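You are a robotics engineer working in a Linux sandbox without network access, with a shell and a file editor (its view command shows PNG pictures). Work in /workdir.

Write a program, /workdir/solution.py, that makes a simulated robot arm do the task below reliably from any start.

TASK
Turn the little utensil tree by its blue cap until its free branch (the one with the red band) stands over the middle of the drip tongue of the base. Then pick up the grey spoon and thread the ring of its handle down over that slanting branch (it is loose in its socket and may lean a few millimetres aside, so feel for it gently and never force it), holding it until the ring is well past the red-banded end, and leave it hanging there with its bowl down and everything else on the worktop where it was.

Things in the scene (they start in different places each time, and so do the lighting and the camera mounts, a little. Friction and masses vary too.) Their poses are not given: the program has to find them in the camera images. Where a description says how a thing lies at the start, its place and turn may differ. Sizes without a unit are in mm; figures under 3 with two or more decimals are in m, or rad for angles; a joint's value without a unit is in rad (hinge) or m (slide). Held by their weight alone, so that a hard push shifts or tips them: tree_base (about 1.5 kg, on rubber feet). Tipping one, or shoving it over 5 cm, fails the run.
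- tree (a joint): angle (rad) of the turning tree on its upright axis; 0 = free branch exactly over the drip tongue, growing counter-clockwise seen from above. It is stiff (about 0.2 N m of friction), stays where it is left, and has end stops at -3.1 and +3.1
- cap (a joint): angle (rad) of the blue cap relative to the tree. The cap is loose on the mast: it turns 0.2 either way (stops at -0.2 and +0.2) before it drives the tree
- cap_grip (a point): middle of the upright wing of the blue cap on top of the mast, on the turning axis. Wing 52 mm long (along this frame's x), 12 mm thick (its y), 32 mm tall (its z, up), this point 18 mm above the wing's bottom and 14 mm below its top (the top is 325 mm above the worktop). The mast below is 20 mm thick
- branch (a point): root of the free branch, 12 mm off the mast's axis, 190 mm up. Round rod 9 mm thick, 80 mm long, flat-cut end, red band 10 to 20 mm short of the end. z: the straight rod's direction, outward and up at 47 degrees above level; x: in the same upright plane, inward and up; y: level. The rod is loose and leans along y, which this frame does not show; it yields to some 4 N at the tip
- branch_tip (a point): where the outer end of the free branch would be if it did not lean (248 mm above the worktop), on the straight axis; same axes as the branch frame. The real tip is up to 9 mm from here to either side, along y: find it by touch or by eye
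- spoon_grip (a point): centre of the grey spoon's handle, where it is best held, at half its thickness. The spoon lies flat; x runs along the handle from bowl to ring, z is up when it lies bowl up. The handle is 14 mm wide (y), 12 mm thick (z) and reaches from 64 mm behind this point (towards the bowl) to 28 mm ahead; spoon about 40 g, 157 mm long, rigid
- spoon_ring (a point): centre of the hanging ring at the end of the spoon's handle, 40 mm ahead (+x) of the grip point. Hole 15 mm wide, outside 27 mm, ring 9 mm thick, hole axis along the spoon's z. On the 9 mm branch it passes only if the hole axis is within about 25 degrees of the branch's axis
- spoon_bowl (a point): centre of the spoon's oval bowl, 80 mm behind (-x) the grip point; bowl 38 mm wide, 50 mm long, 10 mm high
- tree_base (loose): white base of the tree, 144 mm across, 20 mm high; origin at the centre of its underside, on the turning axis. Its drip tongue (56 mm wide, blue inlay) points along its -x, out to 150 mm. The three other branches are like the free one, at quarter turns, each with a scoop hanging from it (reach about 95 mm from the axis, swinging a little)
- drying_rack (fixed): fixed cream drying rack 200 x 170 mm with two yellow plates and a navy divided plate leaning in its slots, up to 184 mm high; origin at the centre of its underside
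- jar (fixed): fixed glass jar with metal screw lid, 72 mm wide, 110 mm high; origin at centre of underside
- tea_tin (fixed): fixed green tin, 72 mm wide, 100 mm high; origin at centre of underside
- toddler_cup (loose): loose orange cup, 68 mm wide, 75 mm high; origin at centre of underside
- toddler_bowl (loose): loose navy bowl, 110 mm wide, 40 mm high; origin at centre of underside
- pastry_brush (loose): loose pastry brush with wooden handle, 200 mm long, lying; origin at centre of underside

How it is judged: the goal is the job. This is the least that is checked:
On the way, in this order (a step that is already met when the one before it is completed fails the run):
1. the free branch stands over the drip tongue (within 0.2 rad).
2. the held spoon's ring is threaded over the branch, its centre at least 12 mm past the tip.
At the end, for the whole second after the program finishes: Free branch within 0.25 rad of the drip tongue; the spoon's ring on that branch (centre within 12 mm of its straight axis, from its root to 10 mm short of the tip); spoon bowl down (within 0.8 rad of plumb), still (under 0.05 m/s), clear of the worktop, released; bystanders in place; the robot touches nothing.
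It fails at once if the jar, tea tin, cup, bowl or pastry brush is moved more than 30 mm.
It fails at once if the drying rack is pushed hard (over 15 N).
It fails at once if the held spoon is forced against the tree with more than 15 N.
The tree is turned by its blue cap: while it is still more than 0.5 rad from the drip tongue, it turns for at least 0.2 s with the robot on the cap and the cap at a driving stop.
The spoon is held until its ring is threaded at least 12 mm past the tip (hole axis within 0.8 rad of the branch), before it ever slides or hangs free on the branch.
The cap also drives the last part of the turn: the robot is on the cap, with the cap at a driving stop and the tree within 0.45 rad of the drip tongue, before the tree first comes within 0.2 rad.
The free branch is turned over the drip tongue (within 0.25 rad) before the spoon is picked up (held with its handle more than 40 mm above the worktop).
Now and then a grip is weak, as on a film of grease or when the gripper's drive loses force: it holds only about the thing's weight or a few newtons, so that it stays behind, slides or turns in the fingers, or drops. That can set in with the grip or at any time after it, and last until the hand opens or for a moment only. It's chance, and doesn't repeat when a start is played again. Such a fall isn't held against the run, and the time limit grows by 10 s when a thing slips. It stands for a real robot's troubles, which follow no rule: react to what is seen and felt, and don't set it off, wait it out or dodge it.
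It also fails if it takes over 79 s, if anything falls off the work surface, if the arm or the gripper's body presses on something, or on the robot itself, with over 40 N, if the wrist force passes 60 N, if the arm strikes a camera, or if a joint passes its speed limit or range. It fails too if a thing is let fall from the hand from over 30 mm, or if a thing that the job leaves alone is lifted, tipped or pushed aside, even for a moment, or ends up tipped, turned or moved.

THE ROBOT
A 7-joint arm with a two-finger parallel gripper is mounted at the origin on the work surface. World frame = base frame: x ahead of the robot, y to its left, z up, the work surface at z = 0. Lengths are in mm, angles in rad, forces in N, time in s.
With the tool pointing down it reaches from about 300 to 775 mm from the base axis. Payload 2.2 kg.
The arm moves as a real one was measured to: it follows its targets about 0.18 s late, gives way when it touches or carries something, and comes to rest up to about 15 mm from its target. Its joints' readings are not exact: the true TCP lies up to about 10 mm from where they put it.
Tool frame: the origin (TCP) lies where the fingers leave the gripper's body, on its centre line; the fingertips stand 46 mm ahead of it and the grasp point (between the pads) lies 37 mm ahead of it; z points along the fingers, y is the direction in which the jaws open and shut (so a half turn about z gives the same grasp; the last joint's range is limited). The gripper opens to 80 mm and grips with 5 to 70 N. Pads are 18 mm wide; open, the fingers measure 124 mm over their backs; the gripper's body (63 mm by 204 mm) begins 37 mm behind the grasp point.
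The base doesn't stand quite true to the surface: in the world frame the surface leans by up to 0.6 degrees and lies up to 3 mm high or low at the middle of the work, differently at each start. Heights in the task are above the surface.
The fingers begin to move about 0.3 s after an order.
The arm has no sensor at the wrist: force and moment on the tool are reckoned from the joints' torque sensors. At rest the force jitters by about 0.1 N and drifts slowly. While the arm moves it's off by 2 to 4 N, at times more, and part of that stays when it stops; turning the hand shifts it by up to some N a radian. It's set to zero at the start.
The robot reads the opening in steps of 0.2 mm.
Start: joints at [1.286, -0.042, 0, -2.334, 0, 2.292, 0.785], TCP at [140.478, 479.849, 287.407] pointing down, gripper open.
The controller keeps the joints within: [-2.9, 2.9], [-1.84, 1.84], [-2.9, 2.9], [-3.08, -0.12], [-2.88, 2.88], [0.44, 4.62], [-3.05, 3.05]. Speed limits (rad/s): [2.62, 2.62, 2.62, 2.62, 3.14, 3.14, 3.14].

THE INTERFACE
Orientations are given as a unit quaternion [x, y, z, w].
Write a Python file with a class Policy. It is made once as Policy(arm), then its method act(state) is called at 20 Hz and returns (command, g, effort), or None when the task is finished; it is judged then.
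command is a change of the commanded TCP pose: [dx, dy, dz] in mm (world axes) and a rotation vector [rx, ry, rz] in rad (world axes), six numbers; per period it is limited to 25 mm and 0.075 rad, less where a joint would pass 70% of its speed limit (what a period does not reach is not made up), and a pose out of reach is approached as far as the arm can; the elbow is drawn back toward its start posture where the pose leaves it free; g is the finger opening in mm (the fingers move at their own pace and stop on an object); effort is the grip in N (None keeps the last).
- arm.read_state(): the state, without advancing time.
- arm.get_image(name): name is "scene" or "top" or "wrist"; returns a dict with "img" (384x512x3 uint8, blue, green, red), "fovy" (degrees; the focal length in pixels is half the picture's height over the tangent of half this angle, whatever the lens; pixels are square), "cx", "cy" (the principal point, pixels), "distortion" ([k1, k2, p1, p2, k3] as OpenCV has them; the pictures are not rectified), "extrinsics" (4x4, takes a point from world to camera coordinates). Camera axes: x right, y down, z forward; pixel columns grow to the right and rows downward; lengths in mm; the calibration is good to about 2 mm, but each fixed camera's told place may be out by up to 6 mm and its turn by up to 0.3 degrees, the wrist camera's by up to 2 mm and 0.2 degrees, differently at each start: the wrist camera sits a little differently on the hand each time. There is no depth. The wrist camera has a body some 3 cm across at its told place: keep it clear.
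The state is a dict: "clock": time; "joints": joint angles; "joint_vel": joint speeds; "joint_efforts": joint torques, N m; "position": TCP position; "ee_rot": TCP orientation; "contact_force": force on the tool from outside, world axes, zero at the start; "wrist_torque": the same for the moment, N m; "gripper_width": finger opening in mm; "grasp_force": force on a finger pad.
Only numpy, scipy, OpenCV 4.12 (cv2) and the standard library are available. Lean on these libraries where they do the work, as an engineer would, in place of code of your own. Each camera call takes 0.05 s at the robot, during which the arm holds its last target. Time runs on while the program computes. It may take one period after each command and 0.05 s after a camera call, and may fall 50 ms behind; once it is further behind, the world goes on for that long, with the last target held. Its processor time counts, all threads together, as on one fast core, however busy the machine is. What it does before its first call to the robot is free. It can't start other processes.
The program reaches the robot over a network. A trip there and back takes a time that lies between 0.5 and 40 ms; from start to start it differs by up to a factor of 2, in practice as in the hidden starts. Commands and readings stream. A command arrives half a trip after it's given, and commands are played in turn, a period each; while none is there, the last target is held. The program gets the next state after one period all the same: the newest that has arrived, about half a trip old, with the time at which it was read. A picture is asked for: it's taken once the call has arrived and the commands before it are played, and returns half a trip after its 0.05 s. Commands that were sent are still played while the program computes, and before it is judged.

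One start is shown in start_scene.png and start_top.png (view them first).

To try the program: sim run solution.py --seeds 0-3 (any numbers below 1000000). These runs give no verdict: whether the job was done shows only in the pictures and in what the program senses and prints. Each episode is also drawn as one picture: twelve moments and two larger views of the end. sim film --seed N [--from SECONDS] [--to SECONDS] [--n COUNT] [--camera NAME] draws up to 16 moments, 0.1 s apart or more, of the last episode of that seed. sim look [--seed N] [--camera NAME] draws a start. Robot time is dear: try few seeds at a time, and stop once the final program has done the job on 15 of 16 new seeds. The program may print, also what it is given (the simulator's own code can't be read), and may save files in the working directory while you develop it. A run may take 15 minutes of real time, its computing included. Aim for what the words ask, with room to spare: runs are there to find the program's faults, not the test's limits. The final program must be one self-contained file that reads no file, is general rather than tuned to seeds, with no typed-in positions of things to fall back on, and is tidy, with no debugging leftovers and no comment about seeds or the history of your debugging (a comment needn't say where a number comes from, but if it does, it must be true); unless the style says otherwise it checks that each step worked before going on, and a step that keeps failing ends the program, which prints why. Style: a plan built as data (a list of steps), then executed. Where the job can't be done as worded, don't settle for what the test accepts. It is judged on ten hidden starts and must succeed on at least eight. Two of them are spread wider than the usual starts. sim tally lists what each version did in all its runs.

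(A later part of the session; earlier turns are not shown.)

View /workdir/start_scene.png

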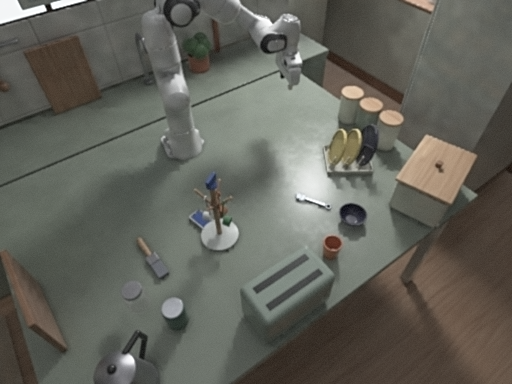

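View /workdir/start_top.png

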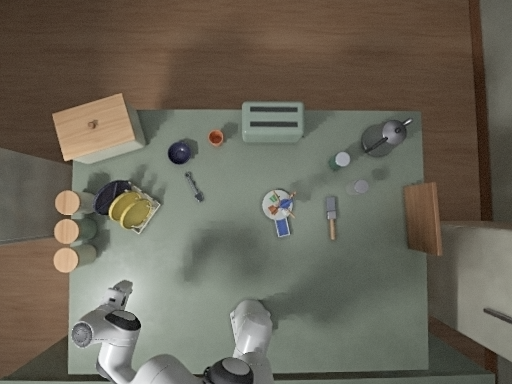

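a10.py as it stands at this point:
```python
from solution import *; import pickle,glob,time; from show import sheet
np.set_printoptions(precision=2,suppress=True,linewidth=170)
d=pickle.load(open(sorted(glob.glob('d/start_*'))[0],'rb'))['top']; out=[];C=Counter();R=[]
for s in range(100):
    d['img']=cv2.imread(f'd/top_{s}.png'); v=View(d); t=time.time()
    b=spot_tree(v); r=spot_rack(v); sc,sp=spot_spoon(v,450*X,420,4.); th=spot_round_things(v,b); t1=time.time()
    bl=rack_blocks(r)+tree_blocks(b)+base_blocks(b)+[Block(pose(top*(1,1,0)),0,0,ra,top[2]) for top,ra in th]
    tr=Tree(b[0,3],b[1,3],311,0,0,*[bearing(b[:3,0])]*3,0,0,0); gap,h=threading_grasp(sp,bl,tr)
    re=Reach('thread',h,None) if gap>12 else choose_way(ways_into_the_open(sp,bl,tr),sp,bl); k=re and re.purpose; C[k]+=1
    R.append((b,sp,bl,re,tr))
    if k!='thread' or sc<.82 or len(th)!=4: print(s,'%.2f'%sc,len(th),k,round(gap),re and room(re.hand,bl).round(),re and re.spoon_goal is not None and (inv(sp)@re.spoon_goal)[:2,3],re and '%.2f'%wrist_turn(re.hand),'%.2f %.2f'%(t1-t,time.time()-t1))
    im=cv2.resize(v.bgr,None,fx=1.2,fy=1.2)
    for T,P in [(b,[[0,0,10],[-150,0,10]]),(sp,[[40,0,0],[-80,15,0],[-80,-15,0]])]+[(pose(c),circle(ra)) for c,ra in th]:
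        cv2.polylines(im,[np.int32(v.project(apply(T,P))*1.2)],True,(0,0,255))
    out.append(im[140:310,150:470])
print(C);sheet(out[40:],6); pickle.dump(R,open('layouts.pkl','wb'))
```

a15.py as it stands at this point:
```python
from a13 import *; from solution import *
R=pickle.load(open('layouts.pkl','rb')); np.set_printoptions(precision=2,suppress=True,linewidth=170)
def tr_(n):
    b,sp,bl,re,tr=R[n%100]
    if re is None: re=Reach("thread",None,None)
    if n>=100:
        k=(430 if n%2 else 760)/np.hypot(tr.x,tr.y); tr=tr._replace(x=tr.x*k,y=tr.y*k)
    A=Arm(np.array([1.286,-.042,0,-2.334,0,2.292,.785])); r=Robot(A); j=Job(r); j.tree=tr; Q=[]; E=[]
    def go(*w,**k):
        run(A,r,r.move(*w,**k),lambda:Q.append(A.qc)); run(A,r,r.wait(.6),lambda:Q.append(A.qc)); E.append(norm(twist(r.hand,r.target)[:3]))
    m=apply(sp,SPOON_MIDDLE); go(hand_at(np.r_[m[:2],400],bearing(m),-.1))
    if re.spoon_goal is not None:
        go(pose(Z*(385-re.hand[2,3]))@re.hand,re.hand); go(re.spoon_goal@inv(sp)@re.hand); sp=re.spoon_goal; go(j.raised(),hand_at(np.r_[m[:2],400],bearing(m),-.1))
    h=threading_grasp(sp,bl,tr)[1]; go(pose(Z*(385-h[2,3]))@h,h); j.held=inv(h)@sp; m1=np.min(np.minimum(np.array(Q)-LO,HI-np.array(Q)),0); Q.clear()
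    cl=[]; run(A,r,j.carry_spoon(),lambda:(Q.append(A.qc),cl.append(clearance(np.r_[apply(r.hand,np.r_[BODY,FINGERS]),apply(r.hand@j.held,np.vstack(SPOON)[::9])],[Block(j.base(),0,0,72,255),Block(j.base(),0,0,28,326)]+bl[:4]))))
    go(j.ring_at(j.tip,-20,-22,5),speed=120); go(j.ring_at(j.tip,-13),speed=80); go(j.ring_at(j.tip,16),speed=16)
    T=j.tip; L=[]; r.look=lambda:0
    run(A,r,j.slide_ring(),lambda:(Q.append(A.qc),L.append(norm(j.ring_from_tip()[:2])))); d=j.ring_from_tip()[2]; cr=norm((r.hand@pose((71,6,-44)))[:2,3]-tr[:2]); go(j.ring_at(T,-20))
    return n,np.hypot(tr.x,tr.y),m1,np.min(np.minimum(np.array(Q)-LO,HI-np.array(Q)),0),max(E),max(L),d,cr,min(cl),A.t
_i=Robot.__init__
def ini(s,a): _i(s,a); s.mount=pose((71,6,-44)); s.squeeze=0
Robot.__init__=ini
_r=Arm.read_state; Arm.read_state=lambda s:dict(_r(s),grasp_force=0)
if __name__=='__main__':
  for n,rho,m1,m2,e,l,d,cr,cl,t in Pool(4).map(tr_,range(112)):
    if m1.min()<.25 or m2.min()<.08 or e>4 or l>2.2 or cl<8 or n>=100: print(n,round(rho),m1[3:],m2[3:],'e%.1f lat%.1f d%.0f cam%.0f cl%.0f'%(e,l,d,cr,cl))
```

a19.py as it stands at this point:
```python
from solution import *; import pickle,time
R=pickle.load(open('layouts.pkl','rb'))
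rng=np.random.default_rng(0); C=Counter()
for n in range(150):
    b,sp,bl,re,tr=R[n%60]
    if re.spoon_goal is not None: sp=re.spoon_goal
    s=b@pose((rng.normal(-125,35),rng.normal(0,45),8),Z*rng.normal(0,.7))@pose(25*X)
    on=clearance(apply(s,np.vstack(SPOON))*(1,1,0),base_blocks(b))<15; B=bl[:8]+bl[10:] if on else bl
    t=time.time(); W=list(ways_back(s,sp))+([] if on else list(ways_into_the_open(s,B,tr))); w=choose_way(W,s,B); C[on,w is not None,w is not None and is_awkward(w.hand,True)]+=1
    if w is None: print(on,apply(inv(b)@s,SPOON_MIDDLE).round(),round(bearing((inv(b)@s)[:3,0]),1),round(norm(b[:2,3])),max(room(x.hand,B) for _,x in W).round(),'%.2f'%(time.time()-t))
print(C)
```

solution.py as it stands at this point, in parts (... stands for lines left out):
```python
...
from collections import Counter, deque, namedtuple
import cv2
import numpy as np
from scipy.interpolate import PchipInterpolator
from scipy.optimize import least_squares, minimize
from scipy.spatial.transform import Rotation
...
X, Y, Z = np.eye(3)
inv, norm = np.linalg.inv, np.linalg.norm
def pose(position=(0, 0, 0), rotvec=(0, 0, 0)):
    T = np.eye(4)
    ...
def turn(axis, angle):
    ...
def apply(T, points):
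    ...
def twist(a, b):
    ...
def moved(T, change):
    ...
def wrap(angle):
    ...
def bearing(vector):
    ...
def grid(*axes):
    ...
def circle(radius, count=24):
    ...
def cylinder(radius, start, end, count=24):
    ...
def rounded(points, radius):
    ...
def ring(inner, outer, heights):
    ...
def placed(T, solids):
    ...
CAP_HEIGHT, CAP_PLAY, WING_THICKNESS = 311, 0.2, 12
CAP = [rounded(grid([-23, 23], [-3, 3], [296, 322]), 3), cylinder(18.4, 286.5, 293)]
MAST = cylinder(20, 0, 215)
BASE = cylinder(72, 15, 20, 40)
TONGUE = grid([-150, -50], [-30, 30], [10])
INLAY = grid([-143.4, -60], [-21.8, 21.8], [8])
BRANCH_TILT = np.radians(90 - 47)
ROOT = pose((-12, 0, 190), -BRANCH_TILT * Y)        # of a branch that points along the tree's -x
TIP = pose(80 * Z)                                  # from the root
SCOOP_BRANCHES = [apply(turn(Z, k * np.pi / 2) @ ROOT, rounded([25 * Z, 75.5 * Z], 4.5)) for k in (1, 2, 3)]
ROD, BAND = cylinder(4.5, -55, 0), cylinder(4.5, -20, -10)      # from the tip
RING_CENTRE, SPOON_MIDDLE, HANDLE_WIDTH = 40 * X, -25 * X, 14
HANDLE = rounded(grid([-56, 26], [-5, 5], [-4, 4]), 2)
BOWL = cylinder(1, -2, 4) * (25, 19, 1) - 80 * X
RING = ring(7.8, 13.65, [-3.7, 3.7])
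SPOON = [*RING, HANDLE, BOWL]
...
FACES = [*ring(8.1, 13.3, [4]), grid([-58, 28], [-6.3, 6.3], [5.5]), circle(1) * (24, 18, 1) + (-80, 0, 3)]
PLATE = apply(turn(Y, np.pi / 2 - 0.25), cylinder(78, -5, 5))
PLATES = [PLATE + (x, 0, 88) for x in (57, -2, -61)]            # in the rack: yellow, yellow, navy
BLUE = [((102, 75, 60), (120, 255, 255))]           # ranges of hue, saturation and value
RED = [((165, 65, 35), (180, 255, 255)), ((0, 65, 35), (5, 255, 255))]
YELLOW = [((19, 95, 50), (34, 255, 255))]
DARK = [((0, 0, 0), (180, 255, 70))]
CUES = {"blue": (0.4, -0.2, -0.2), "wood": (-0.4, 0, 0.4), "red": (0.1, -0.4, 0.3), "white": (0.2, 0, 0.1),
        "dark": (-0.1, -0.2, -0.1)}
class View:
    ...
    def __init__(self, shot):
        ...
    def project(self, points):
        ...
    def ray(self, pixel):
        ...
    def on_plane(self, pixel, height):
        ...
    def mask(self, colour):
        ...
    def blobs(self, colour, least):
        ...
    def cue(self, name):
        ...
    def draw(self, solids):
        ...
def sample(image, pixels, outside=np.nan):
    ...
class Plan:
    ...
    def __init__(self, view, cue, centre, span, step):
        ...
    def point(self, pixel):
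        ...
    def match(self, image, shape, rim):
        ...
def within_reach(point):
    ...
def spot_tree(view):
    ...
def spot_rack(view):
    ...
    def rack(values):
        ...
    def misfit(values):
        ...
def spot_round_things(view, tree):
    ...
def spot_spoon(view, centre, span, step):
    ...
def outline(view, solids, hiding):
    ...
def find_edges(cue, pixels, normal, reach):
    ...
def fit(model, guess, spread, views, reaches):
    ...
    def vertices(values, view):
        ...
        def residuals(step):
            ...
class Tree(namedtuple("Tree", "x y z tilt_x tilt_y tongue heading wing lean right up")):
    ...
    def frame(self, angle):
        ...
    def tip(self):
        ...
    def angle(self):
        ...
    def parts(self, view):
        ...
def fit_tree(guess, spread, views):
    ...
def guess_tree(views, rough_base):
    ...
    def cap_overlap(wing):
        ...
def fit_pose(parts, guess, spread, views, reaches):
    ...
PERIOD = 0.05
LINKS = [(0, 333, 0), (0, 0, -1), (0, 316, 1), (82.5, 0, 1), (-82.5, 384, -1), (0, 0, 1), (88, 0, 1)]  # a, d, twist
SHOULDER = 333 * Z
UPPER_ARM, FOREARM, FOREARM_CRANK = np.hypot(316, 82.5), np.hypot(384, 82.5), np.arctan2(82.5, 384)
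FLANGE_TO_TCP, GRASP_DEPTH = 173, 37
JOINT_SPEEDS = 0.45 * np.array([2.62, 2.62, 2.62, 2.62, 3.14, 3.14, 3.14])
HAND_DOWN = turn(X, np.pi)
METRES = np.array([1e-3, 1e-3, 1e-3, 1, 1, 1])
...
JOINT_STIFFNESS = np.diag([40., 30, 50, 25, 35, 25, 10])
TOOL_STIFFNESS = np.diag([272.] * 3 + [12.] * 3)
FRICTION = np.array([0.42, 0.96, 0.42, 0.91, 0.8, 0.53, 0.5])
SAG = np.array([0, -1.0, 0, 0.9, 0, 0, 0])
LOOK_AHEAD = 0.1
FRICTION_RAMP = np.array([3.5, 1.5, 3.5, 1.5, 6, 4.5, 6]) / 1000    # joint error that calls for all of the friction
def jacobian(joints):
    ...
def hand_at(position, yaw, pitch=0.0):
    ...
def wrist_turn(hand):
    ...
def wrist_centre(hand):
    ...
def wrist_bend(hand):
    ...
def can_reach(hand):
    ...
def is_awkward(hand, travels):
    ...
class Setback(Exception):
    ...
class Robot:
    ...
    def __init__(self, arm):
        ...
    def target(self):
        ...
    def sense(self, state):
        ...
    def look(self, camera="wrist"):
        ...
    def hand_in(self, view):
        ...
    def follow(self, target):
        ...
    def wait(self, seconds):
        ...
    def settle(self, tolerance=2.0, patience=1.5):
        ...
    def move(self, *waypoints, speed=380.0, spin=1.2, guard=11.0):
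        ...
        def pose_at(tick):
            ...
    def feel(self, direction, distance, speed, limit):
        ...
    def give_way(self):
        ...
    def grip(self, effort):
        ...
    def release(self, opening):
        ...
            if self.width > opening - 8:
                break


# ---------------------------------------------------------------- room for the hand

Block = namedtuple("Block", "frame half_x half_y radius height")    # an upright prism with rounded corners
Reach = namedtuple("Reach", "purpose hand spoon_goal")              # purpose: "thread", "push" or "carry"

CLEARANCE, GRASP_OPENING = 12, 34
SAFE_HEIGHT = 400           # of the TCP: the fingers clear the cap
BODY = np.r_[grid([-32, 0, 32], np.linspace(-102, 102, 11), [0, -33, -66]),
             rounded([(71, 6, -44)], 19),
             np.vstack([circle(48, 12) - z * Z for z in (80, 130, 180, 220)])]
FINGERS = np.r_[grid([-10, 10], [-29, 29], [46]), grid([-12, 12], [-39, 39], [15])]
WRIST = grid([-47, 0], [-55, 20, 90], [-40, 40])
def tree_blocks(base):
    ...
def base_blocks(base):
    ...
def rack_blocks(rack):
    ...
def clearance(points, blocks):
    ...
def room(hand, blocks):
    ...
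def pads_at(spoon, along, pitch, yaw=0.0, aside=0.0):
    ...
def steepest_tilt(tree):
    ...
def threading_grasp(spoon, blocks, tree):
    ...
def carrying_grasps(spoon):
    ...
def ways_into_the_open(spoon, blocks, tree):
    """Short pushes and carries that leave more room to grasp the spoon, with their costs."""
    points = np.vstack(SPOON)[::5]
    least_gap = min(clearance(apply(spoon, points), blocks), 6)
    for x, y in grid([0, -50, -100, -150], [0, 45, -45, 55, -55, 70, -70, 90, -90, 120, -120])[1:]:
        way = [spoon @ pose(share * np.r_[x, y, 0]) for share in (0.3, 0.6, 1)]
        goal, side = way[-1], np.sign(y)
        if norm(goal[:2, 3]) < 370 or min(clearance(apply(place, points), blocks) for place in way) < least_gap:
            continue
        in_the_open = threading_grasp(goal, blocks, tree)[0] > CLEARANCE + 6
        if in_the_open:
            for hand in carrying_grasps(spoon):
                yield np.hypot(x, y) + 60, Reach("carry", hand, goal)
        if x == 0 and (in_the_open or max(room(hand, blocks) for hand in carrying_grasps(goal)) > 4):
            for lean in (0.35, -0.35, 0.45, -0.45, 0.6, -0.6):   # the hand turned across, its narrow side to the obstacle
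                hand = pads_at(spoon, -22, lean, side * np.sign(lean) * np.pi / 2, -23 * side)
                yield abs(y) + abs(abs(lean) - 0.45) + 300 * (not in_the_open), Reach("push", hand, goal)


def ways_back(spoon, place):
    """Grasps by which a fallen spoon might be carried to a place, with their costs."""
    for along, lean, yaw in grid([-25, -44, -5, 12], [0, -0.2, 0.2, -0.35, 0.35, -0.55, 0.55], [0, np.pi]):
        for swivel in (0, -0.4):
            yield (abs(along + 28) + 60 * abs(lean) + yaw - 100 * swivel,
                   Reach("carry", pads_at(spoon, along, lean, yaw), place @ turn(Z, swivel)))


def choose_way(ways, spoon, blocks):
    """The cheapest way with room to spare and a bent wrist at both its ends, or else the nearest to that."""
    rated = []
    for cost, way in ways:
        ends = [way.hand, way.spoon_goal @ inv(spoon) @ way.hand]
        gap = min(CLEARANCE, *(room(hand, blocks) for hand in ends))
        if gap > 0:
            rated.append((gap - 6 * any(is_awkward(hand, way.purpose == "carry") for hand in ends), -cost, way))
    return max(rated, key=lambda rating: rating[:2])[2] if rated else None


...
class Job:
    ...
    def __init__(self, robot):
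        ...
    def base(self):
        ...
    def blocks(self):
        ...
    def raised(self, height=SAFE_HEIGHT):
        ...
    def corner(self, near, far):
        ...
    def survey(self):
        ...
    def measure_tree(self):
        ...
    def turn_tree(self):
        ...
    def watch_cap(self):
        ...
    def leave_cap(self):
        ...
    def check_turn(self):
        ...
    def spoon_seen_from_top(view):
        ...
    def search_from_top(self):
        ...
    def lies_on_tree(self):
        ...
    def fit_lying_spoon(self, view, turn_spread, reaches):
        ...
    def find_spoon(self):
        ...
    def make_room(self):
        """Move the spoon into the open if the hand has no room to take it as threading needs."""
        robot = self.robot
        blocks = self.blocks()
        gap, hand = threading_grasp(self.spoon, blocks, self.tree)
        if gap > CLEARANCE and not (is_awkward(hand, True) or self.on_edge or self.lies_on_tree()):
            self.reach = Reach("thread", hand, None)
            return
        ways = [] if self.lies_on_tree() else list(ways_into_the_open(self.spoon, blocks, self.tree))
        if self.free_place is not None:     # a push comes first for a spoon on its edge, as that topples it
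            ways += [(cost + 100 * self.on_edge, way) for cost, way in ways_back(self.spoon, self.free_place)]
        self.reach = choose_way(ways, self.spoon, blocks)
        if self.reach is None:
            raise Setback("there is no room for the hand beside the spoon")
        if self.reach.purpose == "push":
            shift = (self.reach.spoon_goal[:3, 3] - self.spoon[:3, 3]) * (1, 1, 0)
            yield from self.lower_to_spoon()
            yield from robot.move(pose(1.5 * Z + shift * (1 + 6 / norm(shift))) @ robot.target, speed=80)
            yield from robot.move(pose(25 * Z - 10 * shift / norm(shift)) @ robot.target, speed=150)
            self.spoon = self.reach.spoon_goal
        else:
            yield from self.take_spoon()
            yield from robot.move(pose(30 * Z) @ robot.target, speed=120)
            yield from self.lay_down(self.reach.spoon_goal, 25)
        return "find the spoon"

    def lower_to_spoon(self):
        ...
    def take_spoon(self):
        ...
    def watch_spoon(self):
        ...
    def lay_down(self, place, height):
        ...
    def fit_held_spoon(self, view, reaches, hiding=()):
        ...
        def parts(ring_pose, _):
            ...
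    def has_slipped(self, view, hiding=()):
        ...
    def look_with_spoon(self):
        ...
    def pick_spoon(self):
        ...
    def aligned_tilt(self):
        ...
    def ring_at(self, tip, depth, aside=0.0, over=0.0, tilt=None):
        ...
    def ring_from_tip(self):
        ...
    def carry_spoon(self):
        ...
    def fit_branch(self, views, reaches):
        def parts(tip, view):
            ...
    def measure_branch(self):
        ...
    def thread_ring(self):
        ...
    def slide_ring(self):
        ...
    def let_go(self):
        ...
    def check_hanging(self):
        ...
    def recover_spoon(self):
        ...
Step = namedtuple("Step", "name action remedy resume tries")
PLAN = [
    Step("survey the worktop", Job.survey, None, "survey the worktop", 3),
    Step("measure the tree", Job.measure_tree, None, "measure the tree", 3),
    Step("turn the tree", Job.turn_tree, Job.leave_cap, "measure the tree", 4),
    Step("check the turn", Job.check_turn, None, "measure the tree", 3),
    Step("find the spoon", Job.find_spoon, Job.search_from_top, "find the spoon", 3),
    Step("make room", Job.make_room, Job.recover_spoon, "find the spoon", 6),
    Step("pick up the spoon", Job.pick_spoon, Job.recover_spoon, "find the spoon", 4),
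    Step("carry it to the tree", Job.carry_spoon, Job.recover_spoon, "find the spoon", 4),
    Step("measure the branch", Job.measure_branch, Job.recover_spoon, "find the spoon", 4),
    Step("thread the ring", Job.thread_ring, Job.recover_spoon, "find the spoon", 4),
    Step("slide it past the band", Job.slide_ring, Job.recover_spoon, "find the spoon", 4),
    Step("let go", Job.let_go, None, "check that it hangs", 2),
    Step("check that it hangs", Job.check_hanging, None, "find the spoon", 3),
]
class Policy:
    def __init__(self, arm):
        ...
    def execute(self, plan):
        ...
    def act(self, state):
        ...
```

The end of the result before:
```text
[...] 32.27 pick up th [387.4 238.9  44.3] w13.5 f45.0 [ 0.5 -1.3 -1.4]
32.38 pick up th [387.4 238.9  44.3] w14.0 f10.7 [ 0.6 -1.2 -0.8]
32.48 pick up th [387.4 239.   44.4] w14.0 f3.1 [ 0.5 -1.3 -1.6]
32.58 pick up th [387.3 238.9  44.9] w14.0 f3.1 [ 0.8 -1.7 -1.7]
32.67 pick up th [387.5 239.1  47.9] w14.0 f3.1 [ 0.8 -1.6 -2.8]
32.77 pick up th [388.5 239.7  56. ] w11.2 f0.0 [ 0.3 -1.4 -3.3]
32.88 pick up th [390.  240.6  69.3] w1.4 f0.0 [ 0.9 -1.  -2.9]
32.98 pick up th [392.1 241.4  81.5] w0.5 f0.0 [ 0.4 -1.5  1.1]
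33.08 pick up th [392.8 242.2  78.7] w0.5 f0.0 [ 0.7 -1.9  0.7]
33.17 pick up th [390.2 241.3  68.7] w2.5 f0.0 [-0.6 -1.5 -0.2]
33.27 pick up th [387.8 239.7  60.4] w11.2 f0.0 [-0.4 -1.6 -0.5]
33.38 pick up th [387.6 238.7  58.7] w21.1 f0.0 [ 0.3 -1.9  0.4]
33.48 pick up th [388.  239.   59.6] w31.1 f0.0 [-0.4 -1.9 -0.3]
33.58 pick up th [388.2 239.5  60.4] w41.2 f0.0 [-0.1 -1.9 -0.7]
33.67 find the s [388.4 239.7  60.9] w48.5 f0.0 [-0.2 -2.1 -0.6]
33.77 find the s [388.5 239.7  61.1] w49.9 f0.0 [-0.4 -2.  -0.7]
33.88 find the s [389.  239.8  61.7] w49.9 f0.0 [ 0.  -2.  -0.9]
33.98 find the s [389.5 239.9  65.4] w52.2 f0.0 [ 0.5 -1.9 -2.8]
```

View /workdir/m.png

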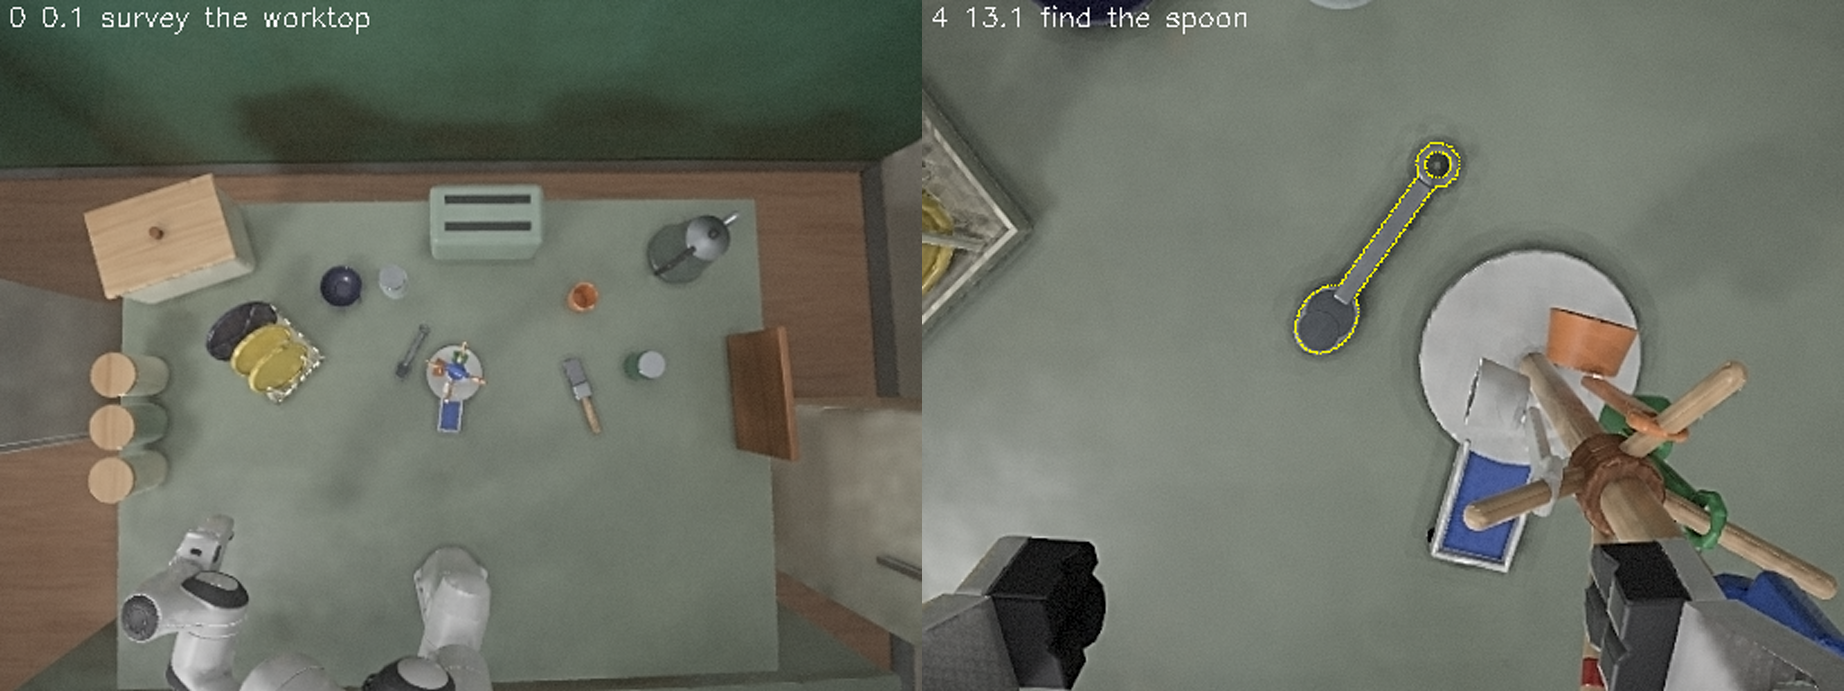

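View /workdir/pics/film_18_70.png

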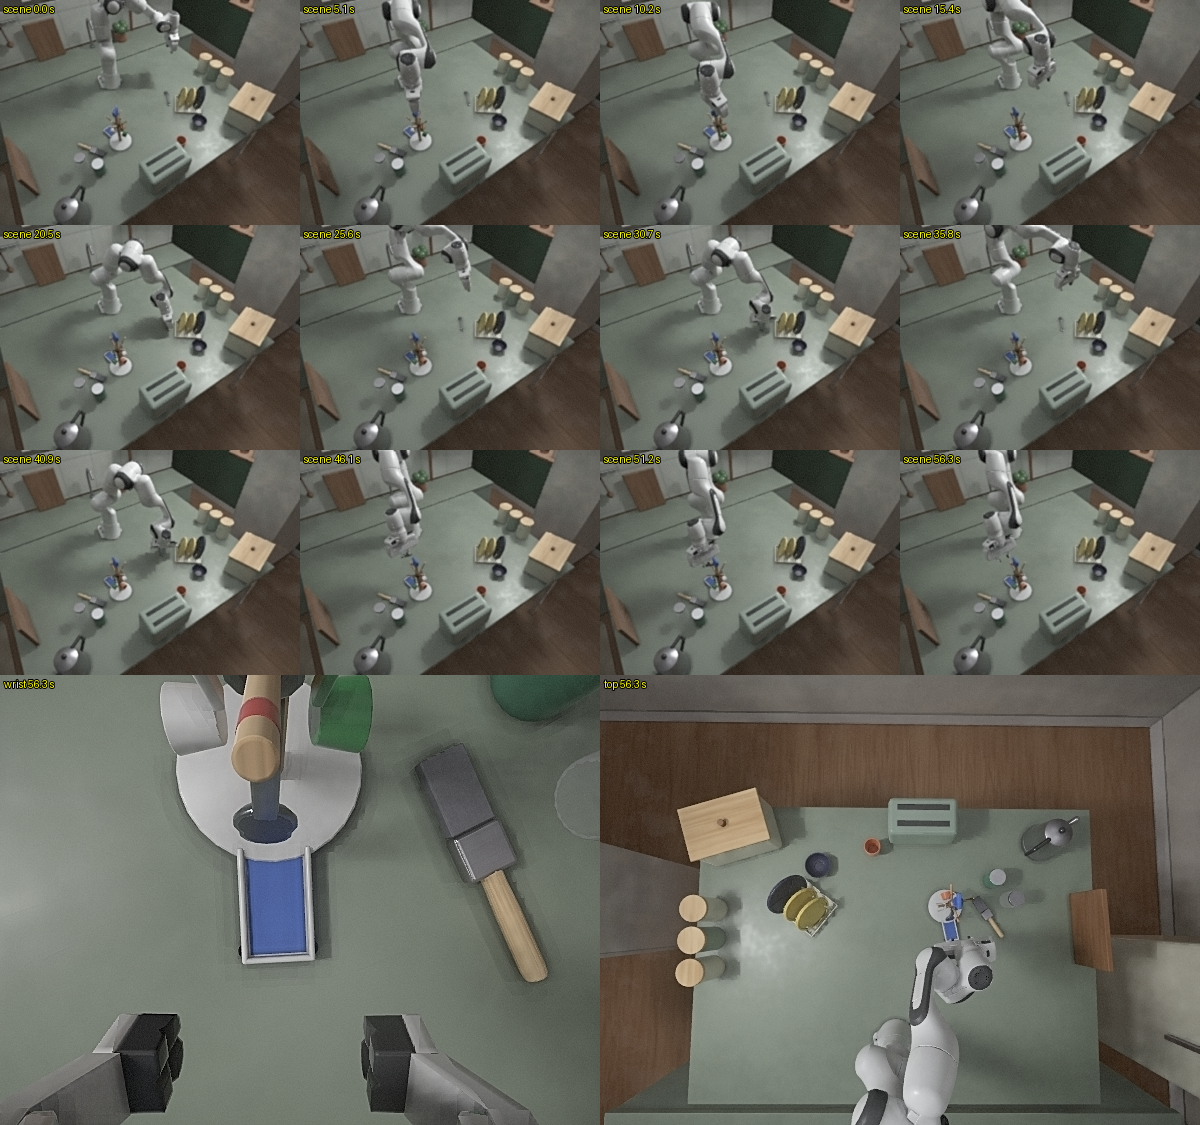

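```bash
cd /workdir && cat > a20.py <<'E'
from solution import *; import pickle
np.set_printoptions(precision=1,suppress=True,linewidth=170)
R=pickle.load(open('layouts.pkl','rb'))
A=np.array([[*b[:2,3],bearing(b[:3,0]),*sp[:2,3],bearing(sp[:3,0]),*bl[0].frame[:2,3],bearing(bl[0].frame[:3,0]),norm((b-sp)[:2,3]),clearance(apply(sp,np.vstack(SPOON))*(1,1,0),bl[:1]),clearance(apply(sp,np.vstack(SPOON))*(1,1,0),bl[8:10]),clearance(apply(sp,np.vstack(SPOON))*(1,1,0),bl[10:])] for b,sp,bl,re,tr in R])
print('tree x y a  spoon x y a  rack x y a  d(tree,spoon) gap rack, base, round')
for p in (0,3,10,50,90,97,100): print(p,np.percentile(A,p,axis=0))
b,sp,bl,re,tr=R[63]
for lean in (.2,.35,.45,.6,.75,-.2,-.35,-.45,-.6):
  for y in (0,30,55,90):
    h=pads_at(sp@pose(y*Y),-22,lean,np.sign(lean)*np.pi/2,-23)
    print(lean,y,np.array([room(h,[k]) for k in bl]))
E
python3 a20.py
```

```text
tree x y a  spoon x y a  rack x y a  d(tree,spoon) gap rack, base, round
0 [ 451.5 -286.5   -0.6  377.5   52.3   -1.   473.8  383.8   -2.6  134.    18.9   41.3   11.2]
3 [ 480.8 -280.5   -0.5  425.9   86.8   -0.8  481.7  401.6   -2.5  147.6   25.6   56.8   36.4]
10 [ 508.  -243.1   -0.5  450.8  108.5   -0.6  498.8  414.9   -2.4  205.8   44.1  100.6   46.5]
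50 [ 577.4 -139.5   -0.2  539.   224.     0.   543.6  486.1   -2.1  362.   118.1  241.8  108.5]
90 [663.9 -17.6   0.1 619.3 324.9   0.6 620.9 558.1  -1.9 517.4 225.9 405.9 200.7]
97 [690.1   0.7   0.2 648.9 353.3   0.7 643.1 576.6  -1.8 564.7 266.5 460.  231.5]
100 [706.   26.1   0.3 666.7 412.2   1.1 693.6 598.   -1.7 598.6 358.8 478.6 245.3]
0.2 0 [171.5 186.9 186.4 194.1 -21.2  29.8  27.6  31.8  29.3  98.1 117.1 318.8  63.1 478.3]
0.2 30 [149.1 157.6 161.2 174.2   1.   44.7  52.2  46.7  58.6 115.4  88.2 341.3  34.3 506.7]
0.2 55 [130.9 139.8 136.6 152.5   9.4  59.3  72.9  61.3  83.1 140.3  72.2 360.9  11.5 530.5]
0.2 90 [ 96.7 106.5 102.5 118.   30.8  85.6 102.3  87.6 103.8 175.3  50.1 389.3 -11.7 559.5]
0.35 0 [165.7 173.6 177.5 164.9   5.4  42.3  56.3  50.   28.4 105.4 109.4 323.7  50.  484.6]
0.35 30 [140.4 144.5 147.8 142.3  14.8  66.7  81.3  68.7  57.7 122.   80.6 346.5  21.7 513. ]
0.35 55 [115.9 130.8 123.3 134.5  31.1  85.8 102.4  87.8  82.3 147.   57.2 366.2   0.3 536.9]
0.35 90 [ 92.8  98.3  89.4 103.5  60.4 115.1 132.6 117.3 110.4 181.9  33.7 394.7 -12.1 570.4]
0.45 0 [162.8 165.6 167.2 148.   12.9  46.9  76.2  64.9  28.  105.  104.7 327.1  42.1 489. ]
0.45 30 [135.3 136.5 139.7 125.7  30.6  76.9 101.4  87.   57.3 126.7  76.1 350.1  14.3 517.4]
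0.45 55 [110.8 114.6 115.3 114.1  50.6 101.8 122.7 107.6  81.9 151.6  52.8 369.9  -5.5 541.3]
0.45 90 [ 90.8  93.5  81.6  83.   81.7 135.6 154.  138.4 115.1 186.5  20.7 398.6 -12.5 574.9]
0.6 0 [148.6 155.  153.1 124.6  17.   50.8  89.2  71.6  27.6 104.6  99.1 332.6  31.7 495.8]
0.6 30 [128.7 126.  129.  104.2  46.3  79.5 118.4 100.9  56.9 132.6  70.5 355.8   4.9 524.3]
0.6 55 [104.3 102.4 104.6  83.8  71.  103.9 142.9 125.5  81.5 156.5  46.8 375.8 -11.  548.2]
0.6 90 [ 80.5  86.1  71.3  52.5 105.8 138.3 177.4 160.1 116.1 190.4  14.7 404.6 -12.5 581.8]
0.75 0 [131.  146.2 139.5 103.7  16.9  50.7  89.1  71.5  27.5 104.5  96.  338.1  23.3 502.7]
0.75 30 [115.7 117.4 117.5  77.   46.1  79.4 118.2 100.7  56.7 132.5  67.4 361.6  -2.1 531.3]
0.75 55 [ 99.2  94.1  95.9  54.8  70.9 103.8 142.8 125.3  81.3 156.4  43.5 381.7 -12.5 555.2]
0.75 90 [ 65.9  63.5  62.9  23.6 105.6 138.2 177.3 160.  116.  190.3  11.6 410.8 -10.7 588.8]
-0.2 0 [-inf -inf -inf -inf -inf -inf -inf -inf -inf -inf -inf -inf -inf -inf]
-0.2 30 [-inf -inf -inf -inf -inf -inf -inf -inf -inf -inf -inf -inf -inf -inf]
-0.2 55 [-inf -inf -inf -inf -inf -inf -inf -inf -inf -inf -inf -inf -inf -inf]
-0.2 90 [-inf -inf -inf -inf -inf -inf -inf -inf -inf -inf -inf -inf -inf -inf]
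-0.35 0 [-inf -inf -inf -inf -inf -inf -inf -inf -inf -inf -inf -inf -inf -inf]
-0.35 30 [-inf -inf -inf -inf -inf -inf -inf -inf -inf -inf -inf -inf -inf -inf]
-0.35 55 [-inf -inf -inf -inf -inf -inf -inf -inf -inf -inf -inf -inf -inf -inf]
-0.35 90 [-inf -inf -inf -inf -inf -inf -inf -inf -inf -inf -inf -inf -inf -inf]
-0.45 0 [-inf -inf -inf -inf -inf -inf -inf -inf -inf -inf -inf -inf -inf -inf]
-0.45 30 [-inf -inf -inf -inf -inf -inf -inf -inf -inf -inf -inf -inf -inf -inf]
-0.45 55 [-inf -inf -inf -inf -inf -inf -inf -inf -inf -inf -inf -inf -inf -inf]
-0.45 90 [-inf -inf -inf -inf -inf -inf -inf -inf -inf -inf -inf -inf -inf -inf]
-0.6 0 [-inf -inf -inf -inf -inf -inf -inf -inf -inf -inf -inf -inf -inf -inf]
-0.6 30 [-inf -inf -inf -inf -inf -inf -inf -inf -inf -inf -inf -inf -inf -inf]
-0.6 55 [-inf -inf -inf -inf -inf -inf -inf -inf -inf -inf -inf -inf -inf -inf]
-0.6 90 [-inf -inf -inf -inf -inf -inf -inf -inf -inf -inf -inf -inf -inf -inf]
```

```bash
cd /workdir && cat > a21.py <<'E'
import os; os.environ['OMP_NUM_THREADS']='1'
from solution import *; import pickle,time,sys
from multiprocessing import Pool
np.set_printoptions(precision=1,suppress=True,linewidth=170)
R=pickle.load(open('layouts.pkl','rb'))
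def gen(seed):
    rng=np.random.default_rng(seed)
    if seed<100: b,sp,bl,re,tr=R[seed]; return b,sp,bl,tr
    while True:
        pick=lambda:R[rng.integers(100)]
        J=lambda T,s=18,a=.12:pose(np.r_[rng.normal(0,s,2),0])@T@turn(Z,rng.normal(0,a))
        b,sp=J(pick()[0]),J(pick()[1]); o=pick()[2]; rk=J(o[0].frame)
        rd=[k._replace(frame=J(k.frame)) for k in o[10:]]
        bl=rack_blocks(rk)+tree_blocks(b)+base_blocks(b)+rd
        P=apply(sp,np.vstack(SPOON))*(1,1,0)
        if clearance(P,bl[:1])>18 and clearance(P,bl[8:10])>40 and clearance(P,rd)>11 and clearance(apply(b,circle(110)),bl[:1]+rd)>0 and 430<norm(b[:2,3])<760 and norm(sp[:2,3])<750:
            return b,sp,bl,Tree(b[0,3],b[1,3],311,0,0,*[bearing(b[:3,0])]*3,0,0,0)
def solve(seed):
    b,sp,bl,tr=gen(seed); ops=[]; g=99; t=time.process_time()
    for k in range(4):
        gap,h=threading_grasp(sp,bl,tr)
        if gap>12 and not is_awkward(h,True): return seed,tuple(ops),g,time.process_time()-t
        w=choose_way(ways_into_the_open(sp,bl,tr),sp,bl)
        if w is None: return seed,tuple(ops+['NONE']),gap,0
        end=getattr(w,'end',w.spoon_goal@inv(sp)@w.hand)
        g=min(g,room(w.hand,bl),room(end,bl)); ops.append(w.purpose); sp=w.spoon_goal
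    return seed,('LOOP',),g,0
if __name__=='__main__':
    r=Pool(4).map(solve,range(700))
    print(Counter(x[1] for x in r[:100])); print(Counter(x[1] for x in r[100:])); print('tight',sum(0<x[2]<5 for x in r),'t',max(x[3] for x in r))
    print([(x[0],round(max(x[2],-999))) for x in r if x[1][-1:] in(('NONE',),('LOOP',))])
E
time python3 a21.py
```

```text
Counter({(): 60, ('push',): 28, ('carry',): 10, ('push', 'carry'): 2})
Counter({(): 437, ('push',): 119, ('carry',): 31, ('push', 'carry'): 5, ('NONE',): 5, ('push', 'push', 'carry'): 1, ('push', 'push'): 1, ('LOOP',): 1})
tight 8 t 0.3394088000000002
[(225, 0), (255, -26), (299, 0), (508, 0), (633, -30), (692, 4)]

real	0m10.875s
user	0m38.546s
sys	0m0.093s
```

```bash
cd /workdir && cp solution.py s_bak.py && python3 - <<'E'
s=open('solution.py').read()
s=s.replace('''Reach = namedtuple("Reach", "purpose hand spoon_goal")              # purpose: "thread", "push" or "carry"
''','''Reach = namedtuple("Reach", "purpose hand end spoon_goal")          # purpose: "thread", "push" or "carry"
''')
s=s.replace('''yield np.hypot(x, y) + 60, Reach("carry", hand, goal)''','''yield np.hypot(x, y) + 60, Reach("carry", hand, goal @ inv(spoon) @ hand, goal)''')
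s=s.replace('''            for lean in (0.35, -0.35, 0.45, -0.45, 0.6, -0.6):   # the hand turned across, its narrow side to the obstacle
                hand = pads_at(spoon, -22, lean, side * np.sign(lean) * np.pi / 2, -23 * side)
                yield abs(y) + abs(abs(lean) - 0.45) + 300 * (not in_the_open), Reach("push", hand, goal)
''','''            # The hand is turned across, its narrow side to the obstacle, and may straighten up on the way.
            for sign, lean, share in grid([1, -1], [0.45, 0.35, 0.6], [1, 0.4]):
                hand, end = (pads_at(place, -22, sign * pitch, side * sign * np.pi / 2, -23 * side)
                             for place, pitch in ((spoon, lean), (goal, share * lean)))
                yield abs(y) + 300 * (not in_the_open) + 100 * (1 - share), Reach("push", hand, end, goal)
''')
s=s.replace('''        for swivel in (0, -0.4):
            yield (abs(along + 28) + 60 * abs(lean) + yaw - 100 * swivel,
                   Reach("carry", pads_at(spoon, along, lean, yaw), place @ turn(Z, swivel)))
''','''        for swivel in (0, 0.4):
            goal = place @ turn(Z, -swivel)
            hand, end = (pads_at(lying, along, lean, yaw) for lying in (spoon, goal))
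            yield abs(along + 28) + 60 * abs(lean) + yaw + 100 * swivel, Reach("carry", hand, end, goal)
''')
s=s.replace('def choose_way(ways, spoon, blocks):','def choose_way(ways, blocks):')
s=s.replace('''        ends = [way.hand, way.spoon_goal @ inv(spoon) @ way.hand]
''','''        ends = way.hand, way.end
''')
s=s.replace('Reach("thread", hand, None)','Reach("thread", hand, None, None)').replace('choose_way(ways, self.spoon, blocks)','choose_way(ways, blocks)')
s=s.replace('''            yield from robot.move(pose(1.5 * Z + shift * (1 + 6 / norm(shift))) @ robot.target, speed=80)
''','''            end = robot.target @ inv(self.reach.hand) @ self.reach.end
            yield from robot.move(pose(1.5 * Z + 6 * shift / norm(shift)) @ end, speed=80, spin=0.3)
''')
open('solution.py','w').write(s)
E
sed -i 's/,sp,bl)$/,bl)/; s/end=getattr.*/end=w.end/' a21.py; sed -i "s/Reach('thread',h,None)/Reach('thread',h,None,None)/; s/tr),sp,bl)/tr),bl)/" a10.py; sed -i 's/Reach("thread",None,None)/Reach("thread",None,None,None)/; s/go(re.spoon_goal@inv(sp)@re.hand)/go(re.end,speed=80,spin=.3)/' a15.py; sed -i 's/choose_way(W,s,B)/choose_way(W,B)/' a19.py
python3 a10.py | grep -v carry; python3 a21.py; python3 a15.py | head -5
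```

```text
5 0.90 4 push -19 37.0 [ 0. 55.] -0.42 0.63 0.20
6 0.89 4 push 0 14.0 [  0. -45.] 0.02 0.63 0.16
7 0.87 4 push 4 46.0 [  0. -45.] -0.12 0.61 0.20
12 0.90 4 push 0 13.0 [ -0. -55.] 0.25 0.64 0.15
16 0.90 4 push 0 56.0 [ -0. -45.] -0.17 0.64 0.20
18 0.90 4 push 0 7.0 [  0. -90.] -0.31 0.65 0.16
21 0.82 4 push 0 19.0 [  0. -45.] 0.06 0.71 0.21
22 0.90 4 push 9 31.0 [  0. -45.] 2.30 0.72 0.29
24 0.86 3 push 0 30.0 [  0. -45.] 2.75 0.69 0.23
32 0.85 4 push -22 42.0 [ 0. 45.] -0.40 0.72 0.21
33 0.77 4 thread 24 24.0 False 1.36 0.73 0.00
35 0.88 4 push 7 53.0 [ 0. 45.] -0.83 0.73 0.23
36 0.86 4 push 0 47.0 [  0. -45.] -0.02 0.73 0.27
37 0.90 4 push -17 14.0 [ 0. 70.] -0.62 0.71 0.23
41 0.85 4 push 0 31.0 [  0. -45.] 2.40 0.74 0.29
45 0.87 3 thread 24 48.0 False 1.10 0.78 0.00
51 0.87 4 push 8 19.0 [ 0. 70.] -1.13 0.76 0.40
53 0.89 4 push 9 44.0 [  0. -45.] -0.05 0.74 0.29
56 0.86 4 push 8 57.0 [ -0. -45.] 0.27 0.76 0.20
57 0.88 4 push 3 57.0 [ -0. -45.] -0.08 0.75 0.24
58 0.86 3 thread 24 30.0 False 0.97 0.76 0.00
60 0.84 4 push 0 46.0 [  0. -45.] 2.42 0.75 0.34
63 0.84 4 push -28 17.0 [ 0. 55.] -0.03 0.76 0.13
67 0.91 4 push 0 13.0 [  0. -70.] 0.06 0.81 0.18
70 0.78 4 push 0 23.0 [  0. -55.] 0.41 0.78 0.19
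74 0.87 4 push 0 32.0 [  0. -45.] -0.12 0.78 0.33
76 0.87 4 push 0 20.0 [  0. -55.] 0.07 0.78 0.19
82 0.88 4 push -16 15.0 [ 0. 90.] -0.29 0.81 0.30
83 0.77 4 push 0 35.0 [  0. -45.] 2.77 0.81 0.29
84 0.83 4 push 10 41.0 [  0. -45.] -0.16 0.82 0.24
90 0.83 4 push 0 44.0 [ -0. -45.] 0.27 0.79 0.20
91 0.88 4 push -29 23.0 [ 0. 70.] -0.30 0.79 0.25
94 0.88 4 push 0 27.0 [  0. -45.] -0.25 0.78 0.23
Counter({(): 60, ('push',): 28, ('carry',): 10, ('push', 'carry'): 2})
Counter({(): 437, ('push',): 120, ('carry',): 30, ('push', 'carry'): 7, ('NONE',): 4, ('push', 'push', 'carry'): 1, ('LOOP',): 1})
tight 6 t 0.45159750500000007
[(225, 0), (299, 0), (508, 0), (633, -30), (692, 23)]
30 519 [0.67 2.33 1.11 1.54] [0.16 2.35 1.34 1.61] e1.8 lat2.7 d-38 cam49 cl25
34 461 [0.66 2.71 0.89 2.18] [0.05 2.61 1.12 1.51] e2.1 lat1.0 d-38 cam49 cl23
50 514 [0.73 2.83 0.79 2.26] [0.11 2.47 1.03 1.96] e2.5 lat2.7 d-38 cam49 cl28
78 533 [0.67 2.79 0.95 2.18] [0.2  2.59 1.2  1.85] e2.5 lat2.2 d-38 cam50 cl26
100 760 [0.65 2.68 1.04 2.14] [0.88 2.68 1.28 1.79] e3.0 lat0.8 d-38 cam56 cl14
```

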